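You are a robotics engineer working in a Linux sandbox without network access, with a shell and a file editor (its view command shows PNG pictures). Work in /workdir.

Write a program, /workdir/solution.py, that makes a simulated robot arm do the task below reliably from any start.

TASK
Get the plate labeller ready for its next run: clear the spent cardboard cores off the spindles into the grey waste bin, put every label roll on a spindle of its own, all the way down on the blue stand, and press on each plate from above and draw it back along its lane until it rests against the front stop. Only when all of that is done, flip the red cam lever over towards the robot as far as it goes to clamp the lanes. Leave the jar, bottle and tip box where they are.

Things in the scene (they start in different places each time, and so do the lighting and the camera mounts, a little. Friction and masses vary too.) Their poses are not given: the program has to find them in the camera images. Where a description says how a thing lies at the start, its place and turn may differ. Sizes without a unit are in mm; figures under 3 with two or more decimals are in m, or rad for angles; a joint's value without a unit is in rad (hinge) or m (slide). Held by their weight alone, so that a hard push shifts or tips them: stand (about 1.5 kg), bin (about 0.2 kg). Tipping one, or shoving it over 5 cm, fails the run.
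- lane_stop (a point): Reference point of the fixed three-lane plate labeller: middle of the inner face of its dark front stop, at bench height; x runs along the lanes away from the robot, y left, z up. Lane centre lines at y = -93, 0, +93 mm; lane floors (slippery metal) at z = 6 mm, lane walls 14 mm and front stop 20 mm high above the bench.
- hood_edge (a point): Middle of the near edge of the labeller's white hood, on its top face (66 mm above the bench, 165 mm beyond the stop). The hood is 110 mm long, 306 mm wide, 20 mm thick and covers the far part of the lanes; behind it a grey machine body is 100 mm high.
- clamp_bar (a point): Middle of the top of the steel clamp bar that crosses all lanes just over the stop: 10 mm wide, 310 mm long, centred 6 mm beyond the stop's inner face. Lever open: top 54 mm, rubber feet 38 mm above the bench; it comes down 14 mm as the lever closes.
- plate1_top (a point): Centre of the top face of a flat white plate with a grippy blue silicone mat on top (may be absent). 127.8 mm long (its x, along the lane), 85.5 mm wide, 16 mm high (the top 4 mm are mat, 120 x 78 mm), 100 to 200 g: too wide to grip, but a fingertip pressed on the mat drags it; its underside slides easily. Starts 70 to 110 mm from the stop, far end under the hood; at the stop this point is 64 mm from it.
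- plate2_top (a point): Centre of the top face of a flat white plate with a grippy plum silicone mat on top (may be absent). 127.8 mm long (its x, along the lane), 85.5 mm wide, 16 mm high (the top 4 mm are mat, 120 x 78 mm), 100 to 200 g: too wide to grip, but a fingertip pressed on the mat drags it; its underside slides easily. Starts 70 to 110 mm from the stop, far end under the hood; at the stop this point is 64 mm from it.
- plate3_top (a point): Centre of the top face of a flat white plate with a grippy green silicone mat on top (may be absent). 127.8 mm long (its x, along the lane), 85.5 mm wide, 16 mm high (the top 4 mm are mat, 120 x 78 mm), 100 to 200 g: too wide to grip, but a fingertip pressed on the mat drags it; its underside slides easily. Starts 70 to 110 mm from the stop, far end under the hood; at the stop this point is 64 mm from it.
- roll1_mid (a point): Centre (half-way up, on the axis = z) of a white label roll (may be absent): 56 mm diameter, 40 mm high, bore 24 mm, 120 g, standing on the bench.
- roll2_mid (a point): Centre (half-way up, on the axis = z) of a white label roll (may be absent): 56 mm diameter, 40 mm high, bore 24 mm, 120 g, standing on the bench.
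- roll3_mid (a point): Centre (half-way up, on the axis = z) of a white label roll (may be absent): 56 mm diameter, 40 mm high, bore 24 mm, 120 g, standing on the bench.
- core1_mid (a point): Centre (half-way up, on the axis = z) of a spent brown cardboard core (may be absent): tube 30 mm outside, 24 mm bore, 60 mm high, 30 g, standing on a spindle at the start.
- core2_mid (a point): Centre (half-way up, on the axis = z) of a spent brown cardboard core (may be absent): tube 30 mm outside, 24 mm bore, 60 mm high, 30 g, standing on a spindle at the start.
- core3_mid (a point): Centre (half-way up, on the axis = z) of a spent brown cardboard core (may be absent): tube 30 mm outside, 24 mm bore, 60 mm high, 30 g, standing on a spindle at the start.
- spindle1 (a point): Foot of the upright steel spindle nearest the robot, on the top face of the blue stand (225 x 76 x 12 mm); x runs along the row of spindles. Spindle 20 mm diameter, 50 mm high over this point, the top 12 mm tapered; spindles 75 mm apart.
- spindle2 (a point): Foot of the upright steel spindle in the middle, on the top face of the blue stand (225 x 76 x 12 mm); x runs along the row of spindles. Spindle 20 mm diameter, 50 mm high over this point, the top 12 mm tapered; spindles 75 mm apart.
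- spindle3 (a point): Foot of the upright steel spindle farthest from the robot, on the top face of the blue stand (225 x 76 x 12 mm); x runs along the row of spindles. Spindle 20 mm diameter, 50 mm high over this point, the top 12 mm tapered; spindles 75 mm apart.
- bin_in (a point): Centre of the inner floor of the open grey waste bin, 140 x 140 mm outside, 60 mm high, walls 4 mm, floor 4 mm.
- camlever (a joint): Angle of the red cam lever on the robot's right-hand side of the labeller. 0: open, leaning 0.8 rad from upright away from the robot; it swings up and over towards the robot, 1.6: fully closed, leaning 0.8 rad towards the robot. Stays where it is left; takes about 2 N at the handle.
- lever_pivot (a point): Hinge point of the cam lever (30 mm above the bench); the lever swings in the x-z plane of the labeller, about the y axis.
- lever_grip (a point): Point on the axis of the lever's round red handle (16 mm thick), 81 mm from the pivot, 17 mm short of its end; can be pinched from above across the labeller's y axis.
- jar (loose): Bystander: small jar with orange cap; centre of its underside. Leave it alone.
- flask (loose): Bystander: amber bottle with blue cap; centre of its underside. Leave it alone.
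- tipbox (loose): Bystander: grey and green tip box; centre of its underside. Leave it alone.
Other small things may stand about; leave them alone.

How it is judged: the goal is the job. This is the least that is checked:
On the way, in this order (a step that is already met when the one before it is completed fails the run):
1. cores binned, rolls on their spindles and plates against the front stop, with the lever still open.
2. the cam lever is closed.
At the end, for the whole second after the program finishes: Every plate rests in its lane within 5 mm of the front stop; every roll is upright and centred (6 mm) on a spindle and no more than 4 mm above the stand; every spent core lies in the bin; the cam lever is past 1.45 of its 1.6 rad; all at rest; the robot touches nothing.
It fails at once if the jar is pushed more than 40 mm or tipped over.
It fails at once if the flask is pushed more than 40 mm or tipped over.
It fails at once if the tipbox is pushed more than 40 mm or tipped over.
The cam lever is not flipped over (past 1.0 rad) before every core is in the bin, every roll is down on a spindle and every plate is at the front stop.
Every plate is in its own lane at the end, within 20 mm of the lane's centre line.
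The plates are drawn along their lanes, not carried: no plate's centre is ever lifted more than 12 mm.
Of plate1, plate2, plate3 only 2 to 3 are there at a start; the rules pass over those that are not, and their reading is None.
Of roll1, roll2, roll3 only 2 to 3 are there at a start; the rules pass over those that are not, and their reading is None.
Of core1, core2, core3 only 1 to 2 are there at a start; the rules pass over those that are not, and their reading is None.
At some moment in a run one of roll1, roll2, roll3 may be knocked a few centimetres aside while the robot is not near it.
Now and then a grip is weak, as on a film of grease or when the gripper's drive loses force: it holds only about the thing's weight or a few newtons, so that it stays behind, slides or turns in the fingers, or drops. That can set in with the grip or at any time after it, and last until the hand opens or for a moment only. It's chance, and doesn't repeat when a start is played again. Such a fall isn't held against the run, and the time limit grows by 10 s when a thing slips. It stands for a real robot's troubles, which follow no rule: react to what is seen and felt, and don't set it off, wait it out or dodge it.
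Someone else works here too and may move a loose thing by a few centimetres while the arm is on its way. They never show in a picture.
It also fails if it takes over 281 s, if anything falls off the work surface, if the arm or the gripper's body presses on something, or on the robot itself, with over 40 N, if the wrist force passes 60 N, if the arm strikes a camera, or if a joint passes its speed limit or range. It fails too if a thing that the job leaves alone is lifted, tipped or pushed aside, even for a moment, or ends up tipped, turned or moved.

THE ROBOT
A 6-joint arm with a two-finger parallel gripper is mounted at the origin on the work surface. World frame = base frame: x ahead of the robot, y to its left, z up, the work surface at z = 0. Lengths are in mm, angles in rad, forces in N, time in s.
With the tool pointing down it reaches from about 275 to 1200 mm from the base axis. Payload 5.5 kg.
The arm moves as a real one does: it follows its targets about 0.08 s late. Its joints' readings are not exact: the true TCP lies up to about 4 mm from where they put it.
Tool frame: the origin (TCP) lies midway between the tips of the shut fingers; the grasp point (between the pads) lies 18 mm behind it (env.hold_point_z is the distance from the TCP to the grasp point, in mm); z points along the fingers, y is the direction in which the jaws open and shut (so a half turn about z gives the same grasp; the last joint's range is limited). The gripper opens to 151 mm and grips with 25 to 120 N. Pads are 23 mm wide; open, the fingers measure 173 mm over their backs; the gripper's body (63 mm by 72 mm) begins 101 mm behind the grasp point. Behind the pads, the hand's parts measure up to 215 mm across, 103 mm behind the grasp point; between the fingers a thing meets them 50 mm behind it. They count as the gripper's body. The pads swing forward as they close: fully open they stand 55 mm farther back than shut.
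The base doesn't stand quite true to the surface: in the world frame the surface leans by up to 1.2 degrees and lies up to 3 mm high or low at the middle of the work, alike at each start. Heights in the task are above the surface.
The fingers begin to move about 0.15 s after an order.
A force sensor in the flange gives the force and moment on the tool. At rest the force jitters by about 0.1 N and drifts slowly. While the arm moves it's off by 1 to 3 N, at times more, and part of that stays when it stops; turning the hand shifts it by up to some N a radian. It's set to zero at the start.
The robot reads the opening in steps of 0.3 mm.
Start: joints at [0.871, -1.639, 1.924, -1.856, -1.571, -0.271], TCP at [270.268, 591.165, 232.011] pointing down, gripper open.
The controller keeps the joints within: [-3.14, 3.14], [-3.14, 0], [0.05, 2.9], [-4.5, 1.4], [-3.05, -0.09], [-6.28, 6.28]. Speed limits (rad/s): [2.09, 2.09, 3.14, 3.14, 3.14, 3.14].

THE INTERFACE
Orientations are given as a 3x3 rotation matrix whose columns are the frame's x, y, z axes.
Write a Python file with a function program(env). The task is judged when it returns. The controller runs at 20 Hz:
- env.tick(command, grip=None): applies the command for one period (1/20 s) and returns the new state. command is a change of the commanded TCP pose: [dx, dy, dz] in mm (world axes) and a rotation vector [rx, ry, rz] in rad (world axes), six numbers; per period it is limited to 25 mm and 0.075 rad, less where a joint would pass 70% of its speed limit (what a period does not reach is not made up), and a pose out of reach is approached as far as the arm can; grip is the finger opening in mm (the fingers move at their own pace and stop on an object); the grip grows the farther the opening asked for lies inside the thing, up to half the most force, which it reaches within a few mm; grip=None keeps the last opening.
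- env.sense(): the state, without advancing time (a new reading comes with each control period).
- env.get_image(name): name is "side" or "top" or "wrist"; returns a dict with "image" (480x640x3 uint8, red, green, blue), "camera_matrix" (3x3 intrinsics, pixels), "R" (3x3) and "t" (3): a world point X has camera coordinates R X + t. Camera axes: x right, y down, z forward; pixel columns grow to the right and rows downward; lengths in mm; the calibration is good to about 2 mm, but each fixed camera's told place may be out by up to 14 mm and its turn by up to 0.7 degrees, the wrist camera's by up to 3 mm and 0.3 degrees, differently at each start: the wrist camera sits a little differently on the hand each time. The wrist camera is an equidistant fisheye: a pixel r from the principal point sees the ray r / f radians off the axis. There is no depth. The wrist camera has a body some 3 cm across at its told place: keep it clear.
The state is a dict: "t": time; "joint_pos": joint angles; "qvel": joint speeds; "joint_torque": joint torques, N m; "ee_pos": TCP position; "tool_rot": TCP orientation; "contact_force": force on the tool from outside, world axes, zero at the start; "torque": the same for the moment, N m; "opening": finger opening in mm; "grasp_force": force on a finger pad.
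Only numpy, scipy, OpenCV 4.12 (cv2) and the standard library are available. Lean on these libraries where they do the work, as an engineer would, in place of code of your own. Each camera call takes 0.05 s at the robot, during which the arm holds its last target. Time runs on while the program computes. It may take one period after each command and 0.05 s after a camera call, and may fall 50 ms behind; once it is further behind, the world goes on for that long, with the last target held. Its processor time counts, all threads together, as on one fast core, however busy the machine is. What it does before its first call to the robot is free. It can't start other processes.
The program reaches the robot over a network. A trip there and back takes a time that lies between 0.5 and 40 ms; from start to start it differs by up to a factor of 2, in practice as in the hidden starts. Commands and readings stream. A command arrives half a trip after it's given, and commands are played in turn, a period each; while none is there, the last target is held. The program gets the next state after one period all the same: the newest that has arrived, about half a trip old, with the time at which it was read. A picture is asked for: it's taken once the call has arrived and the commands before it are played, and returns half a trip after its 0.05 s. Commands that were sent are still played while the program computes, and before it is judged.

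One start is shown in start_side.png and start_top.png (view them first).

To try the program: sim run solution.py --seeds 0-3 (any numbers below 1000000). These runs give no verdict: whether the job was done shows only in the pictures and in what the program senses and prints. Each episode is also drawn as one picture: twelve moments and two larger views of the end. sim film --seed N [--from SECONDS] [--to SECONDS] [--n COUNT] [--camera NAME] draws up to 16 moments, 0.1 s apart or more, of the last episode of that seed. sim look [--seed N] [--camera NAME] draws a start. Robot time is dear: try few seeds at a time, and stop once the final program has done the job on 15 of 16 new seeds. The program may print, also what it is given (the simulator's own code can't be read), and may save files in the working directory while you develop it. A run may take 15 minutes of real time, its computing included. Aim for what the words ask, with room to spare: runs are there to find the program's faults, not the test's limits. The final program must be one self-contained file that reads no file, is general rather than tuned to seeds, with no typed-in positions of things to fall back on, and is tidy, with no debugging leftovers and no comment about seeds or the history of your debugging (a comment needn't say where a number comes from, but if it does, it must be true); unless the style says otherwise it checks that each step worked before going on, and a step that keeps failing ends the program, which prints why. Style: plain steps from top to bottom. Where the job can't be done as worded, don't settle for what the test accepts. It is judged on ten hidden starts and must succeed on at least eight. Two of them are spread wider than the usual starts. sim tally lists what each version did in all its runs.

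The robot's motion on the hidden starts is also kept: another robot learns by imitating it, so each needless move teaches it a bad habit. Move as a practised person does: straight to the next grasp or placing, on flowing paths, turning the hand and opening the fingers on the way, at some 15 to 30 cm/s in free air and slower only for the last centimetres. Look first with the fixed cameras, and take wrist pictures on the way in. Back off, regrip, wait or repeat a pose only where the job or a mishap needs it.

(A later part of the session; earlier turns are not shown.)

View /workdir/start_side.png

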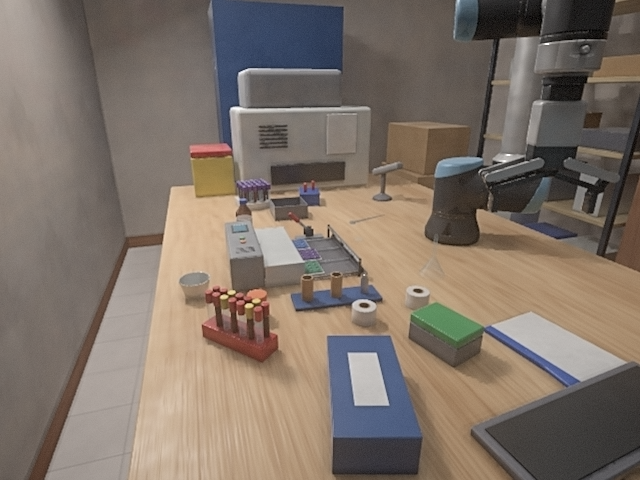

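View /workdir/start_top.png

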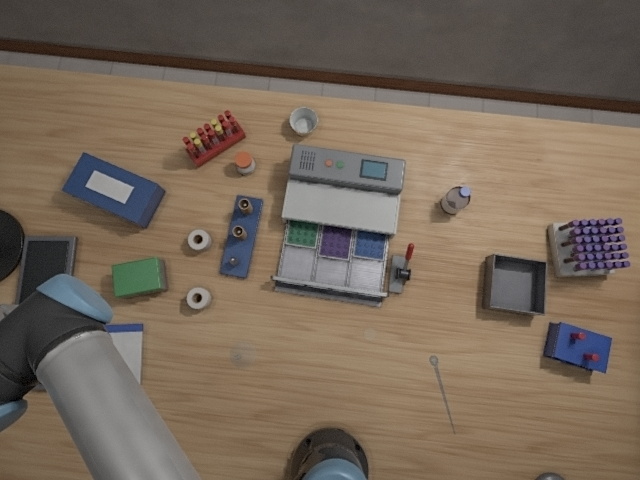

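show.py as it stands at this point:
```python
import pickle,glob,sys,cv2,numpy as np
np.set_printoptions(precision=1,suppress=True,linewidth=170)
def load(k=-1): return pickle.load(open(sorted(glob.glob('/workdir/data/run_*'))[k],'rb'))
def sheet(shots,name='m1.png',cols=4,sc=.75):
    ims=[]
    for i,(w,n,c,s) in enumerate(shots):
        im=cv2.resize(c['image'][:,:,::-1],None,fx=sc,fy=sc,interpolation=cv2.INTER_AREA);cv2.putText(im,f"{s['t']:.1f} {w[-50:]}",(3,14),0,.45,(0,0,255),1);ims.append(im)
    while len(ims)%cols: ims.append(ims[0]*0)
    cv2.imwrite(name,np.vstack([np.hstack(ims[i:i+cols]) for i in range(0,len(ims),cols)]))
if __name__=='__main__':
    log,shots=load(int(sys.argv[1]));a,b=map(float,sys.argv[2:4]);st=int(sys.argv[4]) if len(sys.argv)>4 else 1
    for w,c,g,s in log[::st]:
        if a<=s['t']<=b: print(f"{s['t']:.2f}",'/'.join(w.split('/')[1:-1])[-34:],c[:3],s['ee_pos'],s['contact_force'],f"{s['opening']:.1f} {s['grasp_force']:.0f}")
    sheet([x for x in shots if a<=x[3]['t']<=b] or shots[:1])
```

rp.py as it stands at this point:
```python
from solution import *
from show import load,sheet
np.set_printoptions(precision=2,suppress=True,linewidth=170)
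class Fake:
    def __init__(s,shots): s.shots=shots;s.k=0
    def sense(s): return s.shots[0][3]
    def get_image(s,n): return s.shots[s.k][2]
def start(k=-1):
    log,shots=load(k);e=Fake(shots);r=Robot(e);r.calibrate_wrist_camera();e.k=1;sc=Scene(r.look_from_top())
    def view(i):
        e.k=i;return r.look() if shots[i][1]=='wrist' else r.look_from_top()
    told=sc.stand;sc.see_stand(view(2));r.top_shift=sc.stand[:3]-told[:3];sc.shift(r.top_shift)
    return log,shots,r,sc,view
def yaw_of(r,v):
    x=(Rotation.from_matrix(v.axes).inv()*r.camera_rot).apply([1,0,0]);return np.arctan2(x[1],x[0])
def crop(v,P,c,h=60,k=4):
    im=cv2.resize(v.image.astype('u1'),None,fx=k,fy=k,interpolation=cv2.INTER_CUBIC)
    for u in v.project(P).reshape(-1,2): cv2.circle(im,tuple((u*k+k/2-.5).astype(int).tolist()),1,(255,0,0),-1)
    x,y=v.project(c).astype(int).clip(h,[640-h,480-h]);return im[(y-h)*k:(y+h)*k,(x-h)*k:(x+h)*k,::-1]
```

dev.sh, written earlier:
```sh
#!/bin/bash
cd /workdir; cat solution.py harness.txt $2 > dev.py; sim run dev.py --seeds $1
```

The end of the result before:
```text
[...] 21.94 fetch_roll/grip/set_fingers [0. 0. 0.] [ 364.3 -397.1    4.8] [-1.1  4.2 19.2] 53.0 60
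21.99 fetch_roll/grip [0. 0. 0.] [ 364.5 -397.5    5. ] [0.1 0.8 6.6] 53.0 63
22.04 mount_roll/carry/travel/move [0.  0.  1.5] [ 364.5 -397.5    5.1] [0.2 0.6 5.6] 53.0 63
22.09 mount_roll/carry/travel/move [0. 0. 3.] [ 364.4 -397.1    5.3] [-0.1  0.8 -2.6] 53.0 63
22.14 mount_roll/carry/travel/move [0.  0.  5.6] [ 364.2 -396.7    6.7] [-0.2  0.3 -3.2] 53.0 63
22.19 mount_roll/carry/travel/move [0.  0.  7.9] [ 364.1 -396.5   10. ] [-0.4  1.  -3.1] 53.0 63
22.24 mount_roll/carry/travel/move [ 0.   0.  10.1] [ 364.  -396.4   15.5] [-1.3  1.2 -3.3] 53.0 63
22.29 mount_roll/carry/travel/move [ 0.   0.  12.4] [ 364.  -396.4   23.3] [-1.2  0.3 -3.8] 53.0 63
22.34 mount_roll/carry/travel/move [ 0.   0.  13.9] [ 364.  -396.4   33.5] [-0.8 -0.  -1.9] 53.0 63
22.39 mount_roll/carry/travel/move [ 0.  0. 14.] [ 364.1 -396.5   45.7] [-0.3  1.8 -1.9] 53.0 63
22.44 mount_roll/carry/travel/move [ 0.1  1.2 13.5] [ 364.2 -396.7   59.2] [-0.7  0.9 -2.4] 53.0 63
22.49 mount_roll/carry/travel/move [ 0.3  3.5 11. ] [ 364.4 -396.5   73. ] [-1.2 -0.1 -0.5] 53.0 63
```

```bash
cd /workdir && sed -i -E '/^\s*print\("(held|touch|end|lever|angle|fallen|grasp|core|new|roll)"/d; /^\s*print\(scene.gaps\)/d' solution.py && grep -n "print(" solution.py; awk 'length>125{print FILENAME": "FNR": "length}' solution.py; python3 - <<'E'
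import ast,re
s=open('/workdir/solution.py').read();t=ast.parse(s)
names=set()
for n in ast.walk(t):
    if isinstance(n,(ast.FunctionDef,ast.ClassDef)): names.add(n.name)
    if isinstance(n,ast.Name) and isinstance(n.ctx,ast.Store): names.add(n.id)
    if isinstance(n,ast.Attribute) and isinstance(n.ctx,ast.Store): names.add(n.attr)
    if isinstance(n,ast.arg): names.add(n.arg)
print([n for n in names if len(re.findall(r'\b'+n+r'\b',s))<2])
E
./dev.sh 18-23
```

```text
775:    print(f"Mishap at {robot.state['t']:.1f} s")
1102:        print("Done: cores binned, rolls loaded, plates at the stop, lever closed")
1105:        print("Stopped:", why)
solution.py: 236: 129
solution.py: 678: 138
solution.py: 804: 131
solution.py: 965: 131
solution.py: 980: 126
['program']
seed 18: ran (37.2 s, 1.46 s of it while the program computed)
  peaks (forces smoothed over 0.04 s; joint_speed as a share of its limit): {'wrist_N': 28.47, 'joint_speed': 0.38}; upsets: ['roll1 was moved 35 mm at 3.1 s', 'roll1 knocked at 8.0 s']
  printed:
    Done: cores binned, rolls loaded, plates at the stop, lever closed
seed 19: ran (45.14 s, 1.23 s of it while the program computed)
  peaks (forces smoothed over 0.04 s; joint_speed as a share of its limit): {'wrist_N': 36.48, 'joint_speed': 0.39}; upsets: ['roll3 knocked at 12.7 s']
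  printed:
    Done: cores binned, rolls loaded, plates at the stop, lever closed
seed 20: ran (35.39 s, 1.15 s of it while the program computed)
  peaks (forces smoothed over 0.04 s; joint_speed as a share of its limit): {'wrist_N': 24.31, 'joint_speed': 0.29}; upsets: ['roll1 was moved 26 mm at 1.9 s']
  printed:
    Done: cores binned, rolls loaded, plates at the stop, lever closed
seed 21: ran (51.69 s, 1.94 s of it while the program computed)
  peaks (forces smoothed over 0.04 s; joint_speed as a share of its limit): {'wrist_N': 21.86, 'joint_speed': 0.33}; upsets: ['roll1 knocked at 41.8 s']
  printed:
    Done: cores binned, rolls loaded, plates at the stop, lever closed
seed 22: ran (50.28 s, 0.92 s of it while the program computed)
  peaks (forces smoothed over 0.04 s; joint_speed as a share of its limit): {'wrist_N': 19.83, 'joint_speed': 0.32}
  printed:
    Done: cores binned, rolls loaded, plates at the stop, lever closed
seed 23: ran (36.61 s, 0.61 s of it while the program computed)
  peaks (forces smoothed over 0.04 s; joint_speed as a share of its limit): {'wrist_N': 20.5, 'joint_speed': 0.28}; upsets: ['roll1 was moved 27 mm at 1.2 s', 'roll2 knocked at 34.0 s']
  printed:
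    Done: cores binned, rolls loaded, plates at the stop, lever closed
seed 18 drawn, picture: /workdir/pics/film_46_18.png
seed 19 drawn, picture: /workdir/pics/film_46_19.png
seed 20 drawn, picture: /workdir/pics/film_46_20.png
seed 21 drawn, picture: /workdir/pics/film_46_21.png
seed 22 drawn, picture: /workdir/pics/film_46_22.png
seed 23 drawn, picture: /workdir/pics/film_46_23.png
6 run
```

```bash
cd /workdir && cat > t32.py <<'E'
from show import *
import sys
for k in range(-int(sys.argv[1]),0):
    log,shots=load(k);F=np.array([s['contact_force'] for *_,s in log]);n=np.linalg.norm(F,axis=1);o=[];last=-9
    for i in np.argsort(-n)[:40]:
        if n[i]>14 and all(abs(i-j)>10 for j in o): o.append(i)
    print(k,round(log[-1][3]['t'],1),[f"{log[i][3]['t']:.1f} {'/'.join(log[i][0].split('/')[1:-1])} {F[i].round()}" for i in o[:5]])
E
python3 t32.py 10; cat > t33.py <<'E'
from show import *
import matplotlib;matplotlib.use('Agg');import matplotlib.pyplot as P
fig,ax=P.subplots(6,1,figsize=(18,14))
for j,k in enumerate((-1,-4)):
    log,shots=load(k);t=np.array([s['t'] for *_,s in log]);p=np.array([s['ee_pos'] for *_,s in log]);v=np.linalg.norm(np.diff(p,axis=0),axis=1)/np.diff(t).clip(.01)
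    ax[3*j].plot(t[1:],v);[ax[3*j].axvline(s[3]['t'],c='r',lw=.5) for s in shots];ax[3*j+1].plot(t,p[:,2]);ax[3*j+1].plot(t,[s['opening'] for *_,s in log]);ax[3*j+2].plot(p[:,1]*-1,p[:,0])
P.tight_layout();P.savefig('m1.png',dpi=90)
E
python3 t33.py
```

```text
-10 37.9 ['13.3 fetch_roll/grip/set_fingers [-12.  -8.  43.]', '37.2 swing_lever/set_fingers [ 7.  6. 23.]', '19.0 fetch_roll/grip/set_fingers [-0. -3. 21.]', '24.8 draw_plate/touch_down/ease_off [-1.  1. 20.]', '27.9 draw_plate/touch_down/ease_off [-1.  0. 19.]']
-9 38.6 ['18.9 fetch_roll/grip/set_fingers [-2.  4. 21.]', '34.9 draw_plate/touch_down/ease_off [-4.  2. 20.]', '21.9 fetch_roll/grip/set_fingers [-1.  4. 19.]']
-8 39.7 ['11.1 fetch_roll/grip/set_fingers [-13.  16.  49.]', '39.0 swing_lever/set_fingers [ 2. 11. 25.]', '18.0 fetch_roll/grip/set_fingers [-6.  0. 21.]', '29.3 draw_plate/touch_down/ease_off [-7.  3. 18.]', '32.9 draw_plate/touch_down/ease_off [-7.  3. 18.]']
-7 49.6 ['17.6 fetch_roll/grip/set_fingers [-1.  1. 23.]', '48.9 swing_lever/set_fingers [ 8.  4. 18.]', '4.8 fetch_core/grip/set_fingers [-1. -1. 17.]', '40.9 draw_plate [ 4. -3. 15.]', '43.8 draw_plate [ 3. -2. 15.]']
-6 33.9 ['10.6 fetch_roll/grip/set_fingers [-6.  9. 40.]', '17.5 fetch_roll/grip/set_fingers [ -7. -11.  35.]', '33.1 swing_lever/set_fingers [10.  6. 23.]', '23.4 draw_plate/touch_down/ease_off [ 1. -2. 19.]', '27.0 draw_plate/touch_down/ease_off [ 2. -0. 18.]']
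-5 35.6 ['18.6 fetch_roll/grip/set_fingers [-11.  -3.  40.]', '34.9 swing_lever/set_fingers [ 8. 10. 27.]', '24.8 draw_plate/touch_down/ease_off [-1.  2. 19.]', '28.6 draw_plate/touch_down/ease_off [-1.  3. 18.]', '11.5 fetch_roll/grip/set_fingers [ 0.  2. 17.]']
-4 50.2 ['49.5 swing_lever/set_fingers [ 5.  4. 21.]', '31.2 fetch_roll/grip/set_fingers [ 0. -2. 17.]', '37.9 draw_plate/pull_to_stop [ 4. -2. 15.]', '18.9 fetch_roll/grip/set_fingers [ 1. -1. 15.]', '4.3 fetch_core/grip/set_fingers [-2. -2. 15.]']
-3 43.7 ['27.2 fetch_roll/grip/set_fingers [-13. -12.  41.]', '20.3 fetch_roll/grip/set_fingers [-8.  9. 36.]', '41.4 swing_lever [ 1. 16. 32.]', '42.9 swing_lever/set_fingers [ 3.  9. 29.]', '40.5 swing_lever/set_fingers [ 9. 24. 10.]']
-2 35.2 ['34.4 swing_lever/set_fingers [ 2. -1. 20.]', '3.5 fetch_core/grip/set_fingers [-4. -7. 17.]', '22.2 draw_plate/touch_down/ease_off [-6. -6. 15.]', '26.3 draw_plate/pull_to_stop [ 1. -6. 15.]', '25.3 draw_plate/touch_down/ease_off [-5. -6. 13.]']
-1 48.8 ['48.1 swing_lever/set_fingers [ 3.  8. 19.]', '25.2 fetch_roll/grip/set_fingers [-2.  0. 17.]', '12.0 fetch_core/grip/set_fingers [-3. -0. 14.]']
Traceback (most recent call last):
  File "/workdir/t33.py", line 2, in <module>
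    import matplotlib;matplotlib.use('Agg');import matplotlib.pyplot as P
    ^^^^^^^^^^^^^^^^^
ModuleNotFoundError: No module named 'matplotlib'
```

```bash
cd /workdir && python3 show.py -3 39.6 43.3 1; python3 show.py -8 10.8 11.4 1; python3 show.py -3 26.9 27.5 1
```

```text
39.67 swing_lever/lower/move [-0.3 -0.7 -3.9] [ 564.  -157.9  142. ] [ 1.1 -0.6 -0.3] 36.0 0
39.72 swing_lever/lower/move [-2.9  0.5 -4.7] [ 564.1 -158.1  141.4] [ 1.  -0.7  1.7] 36.0 0
39.77 swing_lever/lower/move [-1.4  0.3 -6.2] [ 563.7 -158.5  139. ] [ 2.1 -0.6  0.8] 36.0 0
39.82 swing_lever/lower/move [-0.3  0.1 -6.4] [ 561.9 -158.3  134.6] [ 1.  -1.2  1. ] 36.0 0
39.87 swing_lever/lower/move [-0.   0.  -6.4] [ 560.4 -158.   129.1] [ 0.7 -0.4  1.4] 36.0 0
39.92 swing_lever/lower/move [ 0.   0.  -6.4] [ 559.6 -157.8  122.9] [ 0.9 -1.  -0.2] 36.0 0
39.97 swing_lever/lower/move [ 0.   0.  -6.4] [ 559.3 -157.7  116.4] [ 0.4 -0.8 -0.5] 36.0 0
40.02 swing_lever/lower/move [ 0.   0.  -6.4] [ 559.2 -157.7  110. ] [-0.  -0.3 -1.5] 36.0 0
40.07 swing_lever/lower/move [ 0.   0.  -5.5] [ 559.2 -157.7  103.5] [ 0.6 -0.2 -0.5] 36.0 0
40.12 swing_lever/lower/move [ 0.   0.  -2.9] [ 559.1 -157.6   97.3] [ 1.4 -1.  -1.6] 36.0 0
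40.17 swing_lever/lower/move [ 0.   0.  -1.5] [ 559.  -157.6   91.9] [ 0.4 -1.5 -1.5] 36.0 0
40.22 swing_lever [0. 0. 0.] [ 558.9 -157.5   88.1] [ 0.4 -0.6 -1.8] 36.0 0
40.27 swing_lever [0. 0. 0.] [ 558.8 -157.4   86. ] [ 1.1 -0.5 -1.4] 36.0 0
40.32 swing_lever/set_fingers [0. 0. 0.] [ 558.8 -157.5   85.3] [ 1.2 -0.9 -0.5] 36.0 0
40.37 swing_lever/set_fingers [0. 0. 0.] [ 559.  -157.5   85.2] [ 0.9 -0.9 -0.2] 35.4 0
40.42 swing_lever/set_fingers [0. 0. 0.] [ 559.  -157.6   85.2] [ 1.3 -0.6 -0.3] 28.2 0
40.47 swing_lever/set_fingers [0. 0. 0.] [ 559.1 -157.6   85.3] [3.9 8.5 4.2] 20.4 5
40.52 swing_lever/set_fingers [0. 0. 0.] [ 559.7 -156.2   85.3] [ 9.1 24.3 10. ] 14.1 21
40.57 swing_lever [-0.9  0.3  0.8] [ 559.8 -155.9   85.4] [ 6.4 19.1  7.7] 13.8 26
40.62 swing_lever [-1.3  0.3  1. ] [ 559.6 -155.9   85.5] [ 8.3 17.9  5.1] 13.8 26
40.67 swing_lever [-2.   0.3  1.3] [ 558.9 -155.7   86.1] [ 8.2 16.7  4. ] 13.8 26
40.72 swing_lever [-2.9  0.3  1.7] [ 557.7 -155.6   87. ] [ 8.4 15.8  3. ] 13.8 25
40.77 swing_lever [-4.2  0.4  2.2] [ 555.9 -155.4   88.3] [ 9.6 15.3  1.8] 13.8 25
40.82 swing_lever [-5.2  0.5  2.3] [ 553.3 -155.1   89.9] [10.3 14.3  1.5] 13.8 25
40.87 swing_lever [-5.4  0.5  1.9] [ 549.6 -154.9   92. ] [10.9 14.1  3.7] 13.8 26
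40.92 swing_lever [-5.5  0.5  1.5] [ 545.  -154.5   94.3] [11.7 14.4  5.7] 13.8 26
40.97 swing_lever [-5.6  0.5  1.2] [ 540.  -154.2   96.4] [11.  14.6  7.7] 13.8 26
41.02 swing_lever [-5.7  0.5  0.8] [ 534.7 -153.8   98.2] [10.8 14.1 10.3] 13.8 26
41.07 swing_lever [-5.7  0.5  0.4] [ 529.3 -153.4   99.7] [ 9.6 15.2 12.1] 13.8 27
41.12 swing_lever [-5.8  0.5  0. ] [ 523.8 -153.   100.7] [ 8.8 15.6 14.5] 13.8 27
41.17 swing_lever [-5.8  0.5 -0.4] [ 518.3 -152.6  101.5] [ 9.3 15.7 17.3] 13.8 28
41.22 swing_lever [-5.7  0.5 -0.7] [ 512.7 -152.2  101.8] [ 8.5 17.2 21.5] 13.8 28
41.27 swing_lever [-5.7  0.5 -1.1] [ 507.  -151.8  101.7] [ 6.8 16.1 24.2] 13.8 29
41.32 swing_lever [-5.7  0.5 -1.5] [ 501.3 -151.4  101.3] [ 5.1 16.8 26.7] 13.8 29
41.37 swing_lever [-5.6  0.5 -1.8] [ 495.6 -151.   100.4] [ 3.4 17.3 29.2] 13.8 30
41.42 swing_lever [-5.5  0.5 -2.2] [ 489.8 -150.5   99. ] [ 1.4 16.1 31.9] 13.8 31
41.47 swing_lever [-5.3  0.5 -2.6] [ 484.1 -150.    97.3] [ 0.3 16.2 31.8] 13.8 31
41.52 swing_lever [-4.6  0.4 -2.6] [ 478.4 -149.6   95.1] [-2.8 15.4 30.7] 13.8 31
41.57 swing_lever [-3.2  0.3 -1.9] [ 472.8 -149.    92.4] [-4.7 14.7 27.8] 13.8 31
41.62 swing_lever [-2.3  0.3 -1.3] [ 467.8 -148.5   89.8] [-4.6 11.7 23. ] 13.8 31
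41.67 swing_lever [-1.6  0.2 -0.9] [ 464.  -148.1   87.5] [-2.7 10.1 15.4] 13.8 30
41.72 swing_lever [-1.1  0.2 -0.7] [ 461.3 -147.8   85.8] [-0.2  7.4  9.1] 13.8 30
41.77 swing_lever [-0.8  0.1 -0.5] [ 459.3 -147.6   84.5] [2.1 5.7 6.2] 13.8 29
41.82 swing_lever [-0.6  0.1 -0.5] [ 458.  -147.4   83.6] [4.7 3.9 3.8] 13.8 29
41.87 swing_lever [-0.6  0.1 -0.5] [ 457.1 -147.4   83. ] [4.8 2.8 2.8] 13.8 29
41.92 swing_lever [-0.6  0.1 -0.5] [ 456.4 -147.3   82.5] [5.6 3.3 3.1] 13.8 29
41.97 swing_lever [-0.6  0.1 -0.5] [ 455.8 -147.2   82. ] [3.9 4.1 4.9] 13.8 29
42.02 swing_lever [-0.6  0.1 -0.5] [ 455.2 -147.2   81.5] [2.3 3.7 6.3] 13.8 29
42.07 swing_lever [-0.6  0.1 -0.5] [ 454.6 -147.1   81. ] [1.4 4.1 7.3] 13.8 29
42.12 swing_lever [-0.6  0.1 -0.5] [ 454.  -147.1   80.5] [1.  4.1 8.1] 13.8 29
42.17 swing_lever [-0.6  0.1 -0.5] [ 453.4 -147.    80. ] [1.3 3.8 8.5] 13.8 29
42.22 swing_lever [-0.6  0.1 -0.5] [ 452.8 -147.    79.5] [2.1 3.4 7.6] 13.8 29
42.27 swing_lever [-0.6  0.1 -0.5] [ 452.2 -146.9   79. ] [2.1 3.2 7. ] 13.8 29
42.32 swing_lever [-0.6  0.1 -0.5] [ 451.6 -146.8   78.5] [2.5 3.1 6.3] 13.8 29
42.37 swing_lever [-0.6  0.1 -0.5] [ 451.  -146.8   78. ] [2.7 2.2 6.1] 13.8 29
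42.42 swing_lever [-0.6  0.1 -0.6] [ 450.4 -146.7   77.5] [2.7 2.1 5.5] 13.8 29
42.47 swing_lever [-0.6  0.1 -0.6] [ 449.9 -146.7   76.9] [2.8 2.3 6. ] 13.8 29
42.52 swing_lever [-0.5  0.1 -0.6] [ 449.3 -146.6   76.4] [2.9 1.9 6.5] 13.8 29
42.57 swing_lever [-0.5  0.1 -0.6] [ 448.7 -146.6   75.8] [1.9 1.6 6.6] 13.8 29
42.62 swing_lever [-0.6  0.1 -0.6] [ 448.2 -146.5   75.3] [1.5 2.  7.5] 13.8 29
42.67 swing_lever [-0.6  0.1 -0.6] [ 447.6 -146.5   74.7] [1.4 1.6 7.2] 13.8 29
42.72 swing_lever [-0.5  0.1 -0.6] [ 447.  -146.4   74.1] [ 2.5  2.1 10.4] 13.8 30
42.77 swing_lever [-0.6  0.1 -0.6] [ 446.9 -146.5   73.9] [ 2.5  5.2 18.8] 13.8 31
42.82 swing_lever/set_fingers [0. 0. 0.] [ 446.8 -146.6   73.8] [ 3.2  7.2 25.3] 13.8 31
42.87 swing_lever/set_fingers [0. 0. 0.] [ 446.8 -146.7   73.7] [ 3.4  8.6 29. ] 13.8 32
42.92 swing_lever/set_fingers [0. 0. 0.] [ 446.8 -146.7   73.7] [ 3.4  9.4 29.1] 13.8 32
42.97 swing_lever/set_fingers [0. 0. 0.] [ 446.8 -146.7   73.7] [ 5.7  8.5 21.1] 14.4 24
43.02 swing_lever/set_fingers [0. 0. 0.] [ 445.7 -146.4   72.8] [ 0.7 -0.8 -1. ] 21.3 0
43.07 swing_lever/set_fingers [0. 0. 0.] [ 444.9 -146.1   72. ] [ 1.6 -0.7 -0.6] 29.4 0
43.12 swing_lever/set_fingers [0. 0. 0.] [ 444.7 -146.    71.8] [ 1.4 -0.8 -0.5] 33.7 0
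43.17 move [0.  0.  1.6] [ 444.6 -146.    71.7] [ 1.5 -0.6 -0.4] 34.0 0
43.22 move [0.  0.  3.1] [ 444.6 -145.9   72. ] [ 1.5 -0.8 -0.8] 34.0 0
43.27 move [0.  0.  5.8] [ 444.5 -145.9   73.1] [ 1.1 -0.9 -2. ] 34.0 0
10.80 fetch_roll/grip/set_fingers [0. 0. 0.] [ 334.6 -306.4    8.2] [-4.5  2.6 -0.5] 78.0 0
10.85 fetch_roll/grip/set_fingers [0. 0. 0.] [ 334.5 -306.3    6.4] [-4.3  2.7 -0.1] 78.0 0
10.90 fetch_roll/grip/set_fingers [0. 0. 0.] [ 334.5 -306.4    5.7] [-4.6  2.6  0.7] 78.0 0
10.95 fetch_roll/grip/set_fingers [0. 0. 0.] [ 334.6 -306.5    5.6] [-4.5  2.8  0.6] 76.6 0
11.00 fetch_roll/grip/set_fingers [0. 0. 0.] [ 334.7 -306.6    5.7] [-4.5  2.5  0.2] 69.1 0
11.05 fetch_roll/grip/set_fingers [0. 0. 0.] [ 334.7 -306.6    5.7] [-4.5  2.6  0.2] 61.1 0
11.10 fetch_roll/grip/set_fingers [0. 0. 0.] [ 334.7 -306.7    5.7] [-13.   16.3  48.6] 53.6 39
11.15 fetch_roll/grip [0. 0. 0.] [ 335.  -307.2    6.2] [-3.8  1.9  6.8] 53.0 63
11.20 mount_roll/carry/travel/move [0.  0.  1.5] [ 335.  -307.2    6.2] [-3.4  2.4  6.4] 53.0 63
11.25 mount_roll/carry/travel/move [0. 0. 3.] [ 334.8 -306.9    6.4] [-4.3  2.5 -1.9] 53.0 63
11.30 mount_roll/carry/travel/move [0.  0.  5.5] [ 334.6 -306.5    7.5] [-3.5  2.2 -3. ] 53.0 63
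11.35 mount_roll/carry/travel/move [0.  0.  7.8] [ 334.5 -306.2   10.4] [-4.2  2.9 -3.9] 53.0 63
11.40 mount_roll/carry/travel/move [ 0.  0. 10.] [ 334.4 -306.1   15.5] [-3.1  2.6 -4. ] 53.0 63
26.94 fetch_roll/grip/set_fingers [0. 0. 0.] [352.6 439.8  13.4] [ 0.5 -0.2 -1.7] 78.0 0
26.99 fetch_roll/grip/set_fingers [0. 0. 0.] [352.6 439.9  12.7] [ 0.8 -0.8 -0.9] 78.0 0
27.04 fetch_roll/grip/set_fingers [0. 0. 0.] [352.8 439.9  12.5] [ 1.1 -1.  -0.6] 77.5 0
27.09 fetch_roll/grip/set_fingers [0. 0. 0.] [352.8 440.   12.6] [ 1.2 -0.7 -0.6] 70.3 0
27.14 fetch_roll/grip/set_fingers [0. 0. 0.] [352.9 440.   12.6] [ 0.8 -0.9 -0.6] 62.5 0
27.19 fetch_roll/grip/set_fingers [0. 0. 0.] [353.  440.1  12.7] [-13.3 -11.9  40.9] 55.0 44
27.24 fetch_roll/grip [0. 0. 0.] [353.4 440.4  13.2] [-0.5 -2.   9.2] 54.4 62
27.29 mount_roll/carry/travel/move [0.  0.  1.6] [353.4 440.4  13.2] [-0.6 -2.1  9.6] 54.4 62
27.34 mount_roll/carry/travel/move [0.  0.  3.3] [353.3 440.4  13.4] [ 1.6  0.1 -1.2] 54.4 63
27.39 mount_roll/carry/travel/move [0.  0.  5.9] [352.8 440.   14.2] [ 0.5 -0.5 -2.7] 54.4 63
27.44 mount_roll/carry/travel/move [0.  0.  8.4] [352.5 439.8  16.9] [ 1.4 -0.1 -2.5] 54.4 63
27.49 mount_roll/carry/travel/move [ 0.   0.  10.7] [352.4 439.7  22. ] [ 1.4 -0.1 -4.4] 54.4 63
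```

```bash
cd /workdir && cat > t34.py <<'E'
from rp import *
import glob
for k in range(18,len(glob.glob('data/run_*'))):
    log,shots=load(k);idx=[i for i,s in enumerate(shots) if s[0]=='close_lever/look']
    sw=[x for x in log if 'swing_lever' in x[0]]
    if len(idx)!=2 or not sw: continue
    log,shots,r,sc,view=start(k);sc.see_labeller(view([i for i,s in enumerate(shots) if s[0].endswith('draw_plates/look')][0]))
    v=view(idx[0]);a=sc.lever_angle(v);h=at(sc.labeller,PIVOT)+HANDLE_RADIUS*sc.spoke(a)
    pts=at(sc.labeller,grid(90,30,1.5,60)+PIVOT);m=red(v.colours(pts))>.7
    off=within(sc.labeller,v.at_height(pts[m].mean(0),h[2]))-within(sc.labeller,h)
    p,sh=fit_on_bench(v,HOOD_OUTLINE,sc.labeller,20,8);d=within(sc.labeller,at(p,PIVOT))-PIVOT
    arc=[x for x in sw if x[0].endswith('swing_lever')][2:];rest=[x for x in sw if x[0].endswith('swing_lever')][1][3]['contact_force']
    P=within(sc.labeller,np.array([x[3]['ee_pos'] for x in arc]))-PIVOT+12*UP;F=(np.array([x[3]['contact_force'] for x in arc])-rest)@turned(sc.labeller[3])
    Q=P[:-4,[0,2]];c=least_squares(lambda c:norm(Q-c[:2])-c[2],[0,0,81]).x
    print(k,f'seen y {off[1]:.1f} | hood {sh:.2f} {d[:2]} | Fy0 {F[1,1]:.0f} y0 {P[1,1]:.1f} Fy_end {F[-6,1]:.0f} y_end {P[-6,1]:.1f} | centre {c} Fmax {norm(F[:-3]).max():.0f}')
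E
python3 t34.py
```

```text
Traceback (most recent call last):
  File "/workdir/t34.py", line 12, in <module>
    arc=[x for x in sw if x[0].endswith('swing_lever')][2:];rest=[x for x in sw if x[0].endswith('swing_lever')][1][3]['contact_force']
                                                                 ~~~~~~~~~~~~~~~~~~~~~~~~~~~~~~~~~~~~~~~~~~~~~~~^^^
IndexError: list index out of range
```

```bash
cd /workdir && sed -i "s/x\[0\].endswith('swing_lever')/x[0].endswith('swing_lever\/step')/g" t34.py && python3 t34.py
```

```text
18 seen y 0.4 | hood 0.92 [1.38 0.64] | Fy0 1 y0 0.0 Fy_end 1 y_end -0.3 | centre [-0.65 -2.46 83.39] Fmax 15
19 seen y 0.6 | hood 0.94 [3.17 1.  ] | Fy0 3 y0 0.3 Fy_end 0 y_end 0.4 | centre [-0.76 -2.46 83.49] Fmax 14
23 seen y 1.2 | hood 0.71 [5.95 0.4 ] | Fy0 0 y0 0.1 Fy_end 0 y_end -0.4 | centre [ 1.06 -3.01 83.03] Fmax 12
28 seen y 0.5 | hood 0.75 [5.89 0.96] | Fy0 2 y0 0.1 Fy_end 0 y_end -0.7 | centre [ 0.27 -2.7  83.12] Fmax 10
30 seen y 0.5 | hood 1.00 [1.56 0.91] | Fy0 4 y0 0.4 Fy_end 0 y_end 0.2 | centre [-0.3  -2.81 83.74] Fmax 12
31 seen y 1.4 | hood 0.98 [2.94 0.66] | Fy0 8 y0 0.8 Fy_end 1 y_end 0.6 | centre [ 1.32 -3.2  83.1 ] Fmax 12
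32 seen y 0.1 | hood 1.00 [1.94 0.46] | Fy0 3 y0 0.2 Fy_end -0 y_end -0.2 | centre [-0.51 -2.49 83.38] Fmax 15
33 seen y 0.4 | hood 1.00 [3.37 0.41] | Fy0 6 y0 0.5 Fy_end -1 y_end -0.1 | centre [ 0.34 -2.61 82.92] Fmax 12
34 seen y 1.1 | hood 0.79 [4.47 0.11] | Fy0 3 y0 0.4 Fy_end 1 y_end 0.1 | centre [ 0.75 -2.95 83.27] Fmax 9
35 seen y 1.3 | hood 0.88 [-1.69  2.73] | Fy0 19 y0 1.8 Fy_end 3 y_end 4.4 | centre [-4.1  -2.35 85.89] Fmax 37
36 seen y 1.0 | hood 0.75 [ 5.26 -0.14] | Fy0 2 y0 0.2 Fy_end 0 y_end -0.3 | centre [ 1.46 -2.83 82.59] Fmax 13
37 seen y 0.9 | hood 0.81 [3.96 0.76] | Fy0 1 y0 0.1 Fy_end 1 y_end -0.1 | centre [ 0.73 -2.96 83.22] Fmax 10
```

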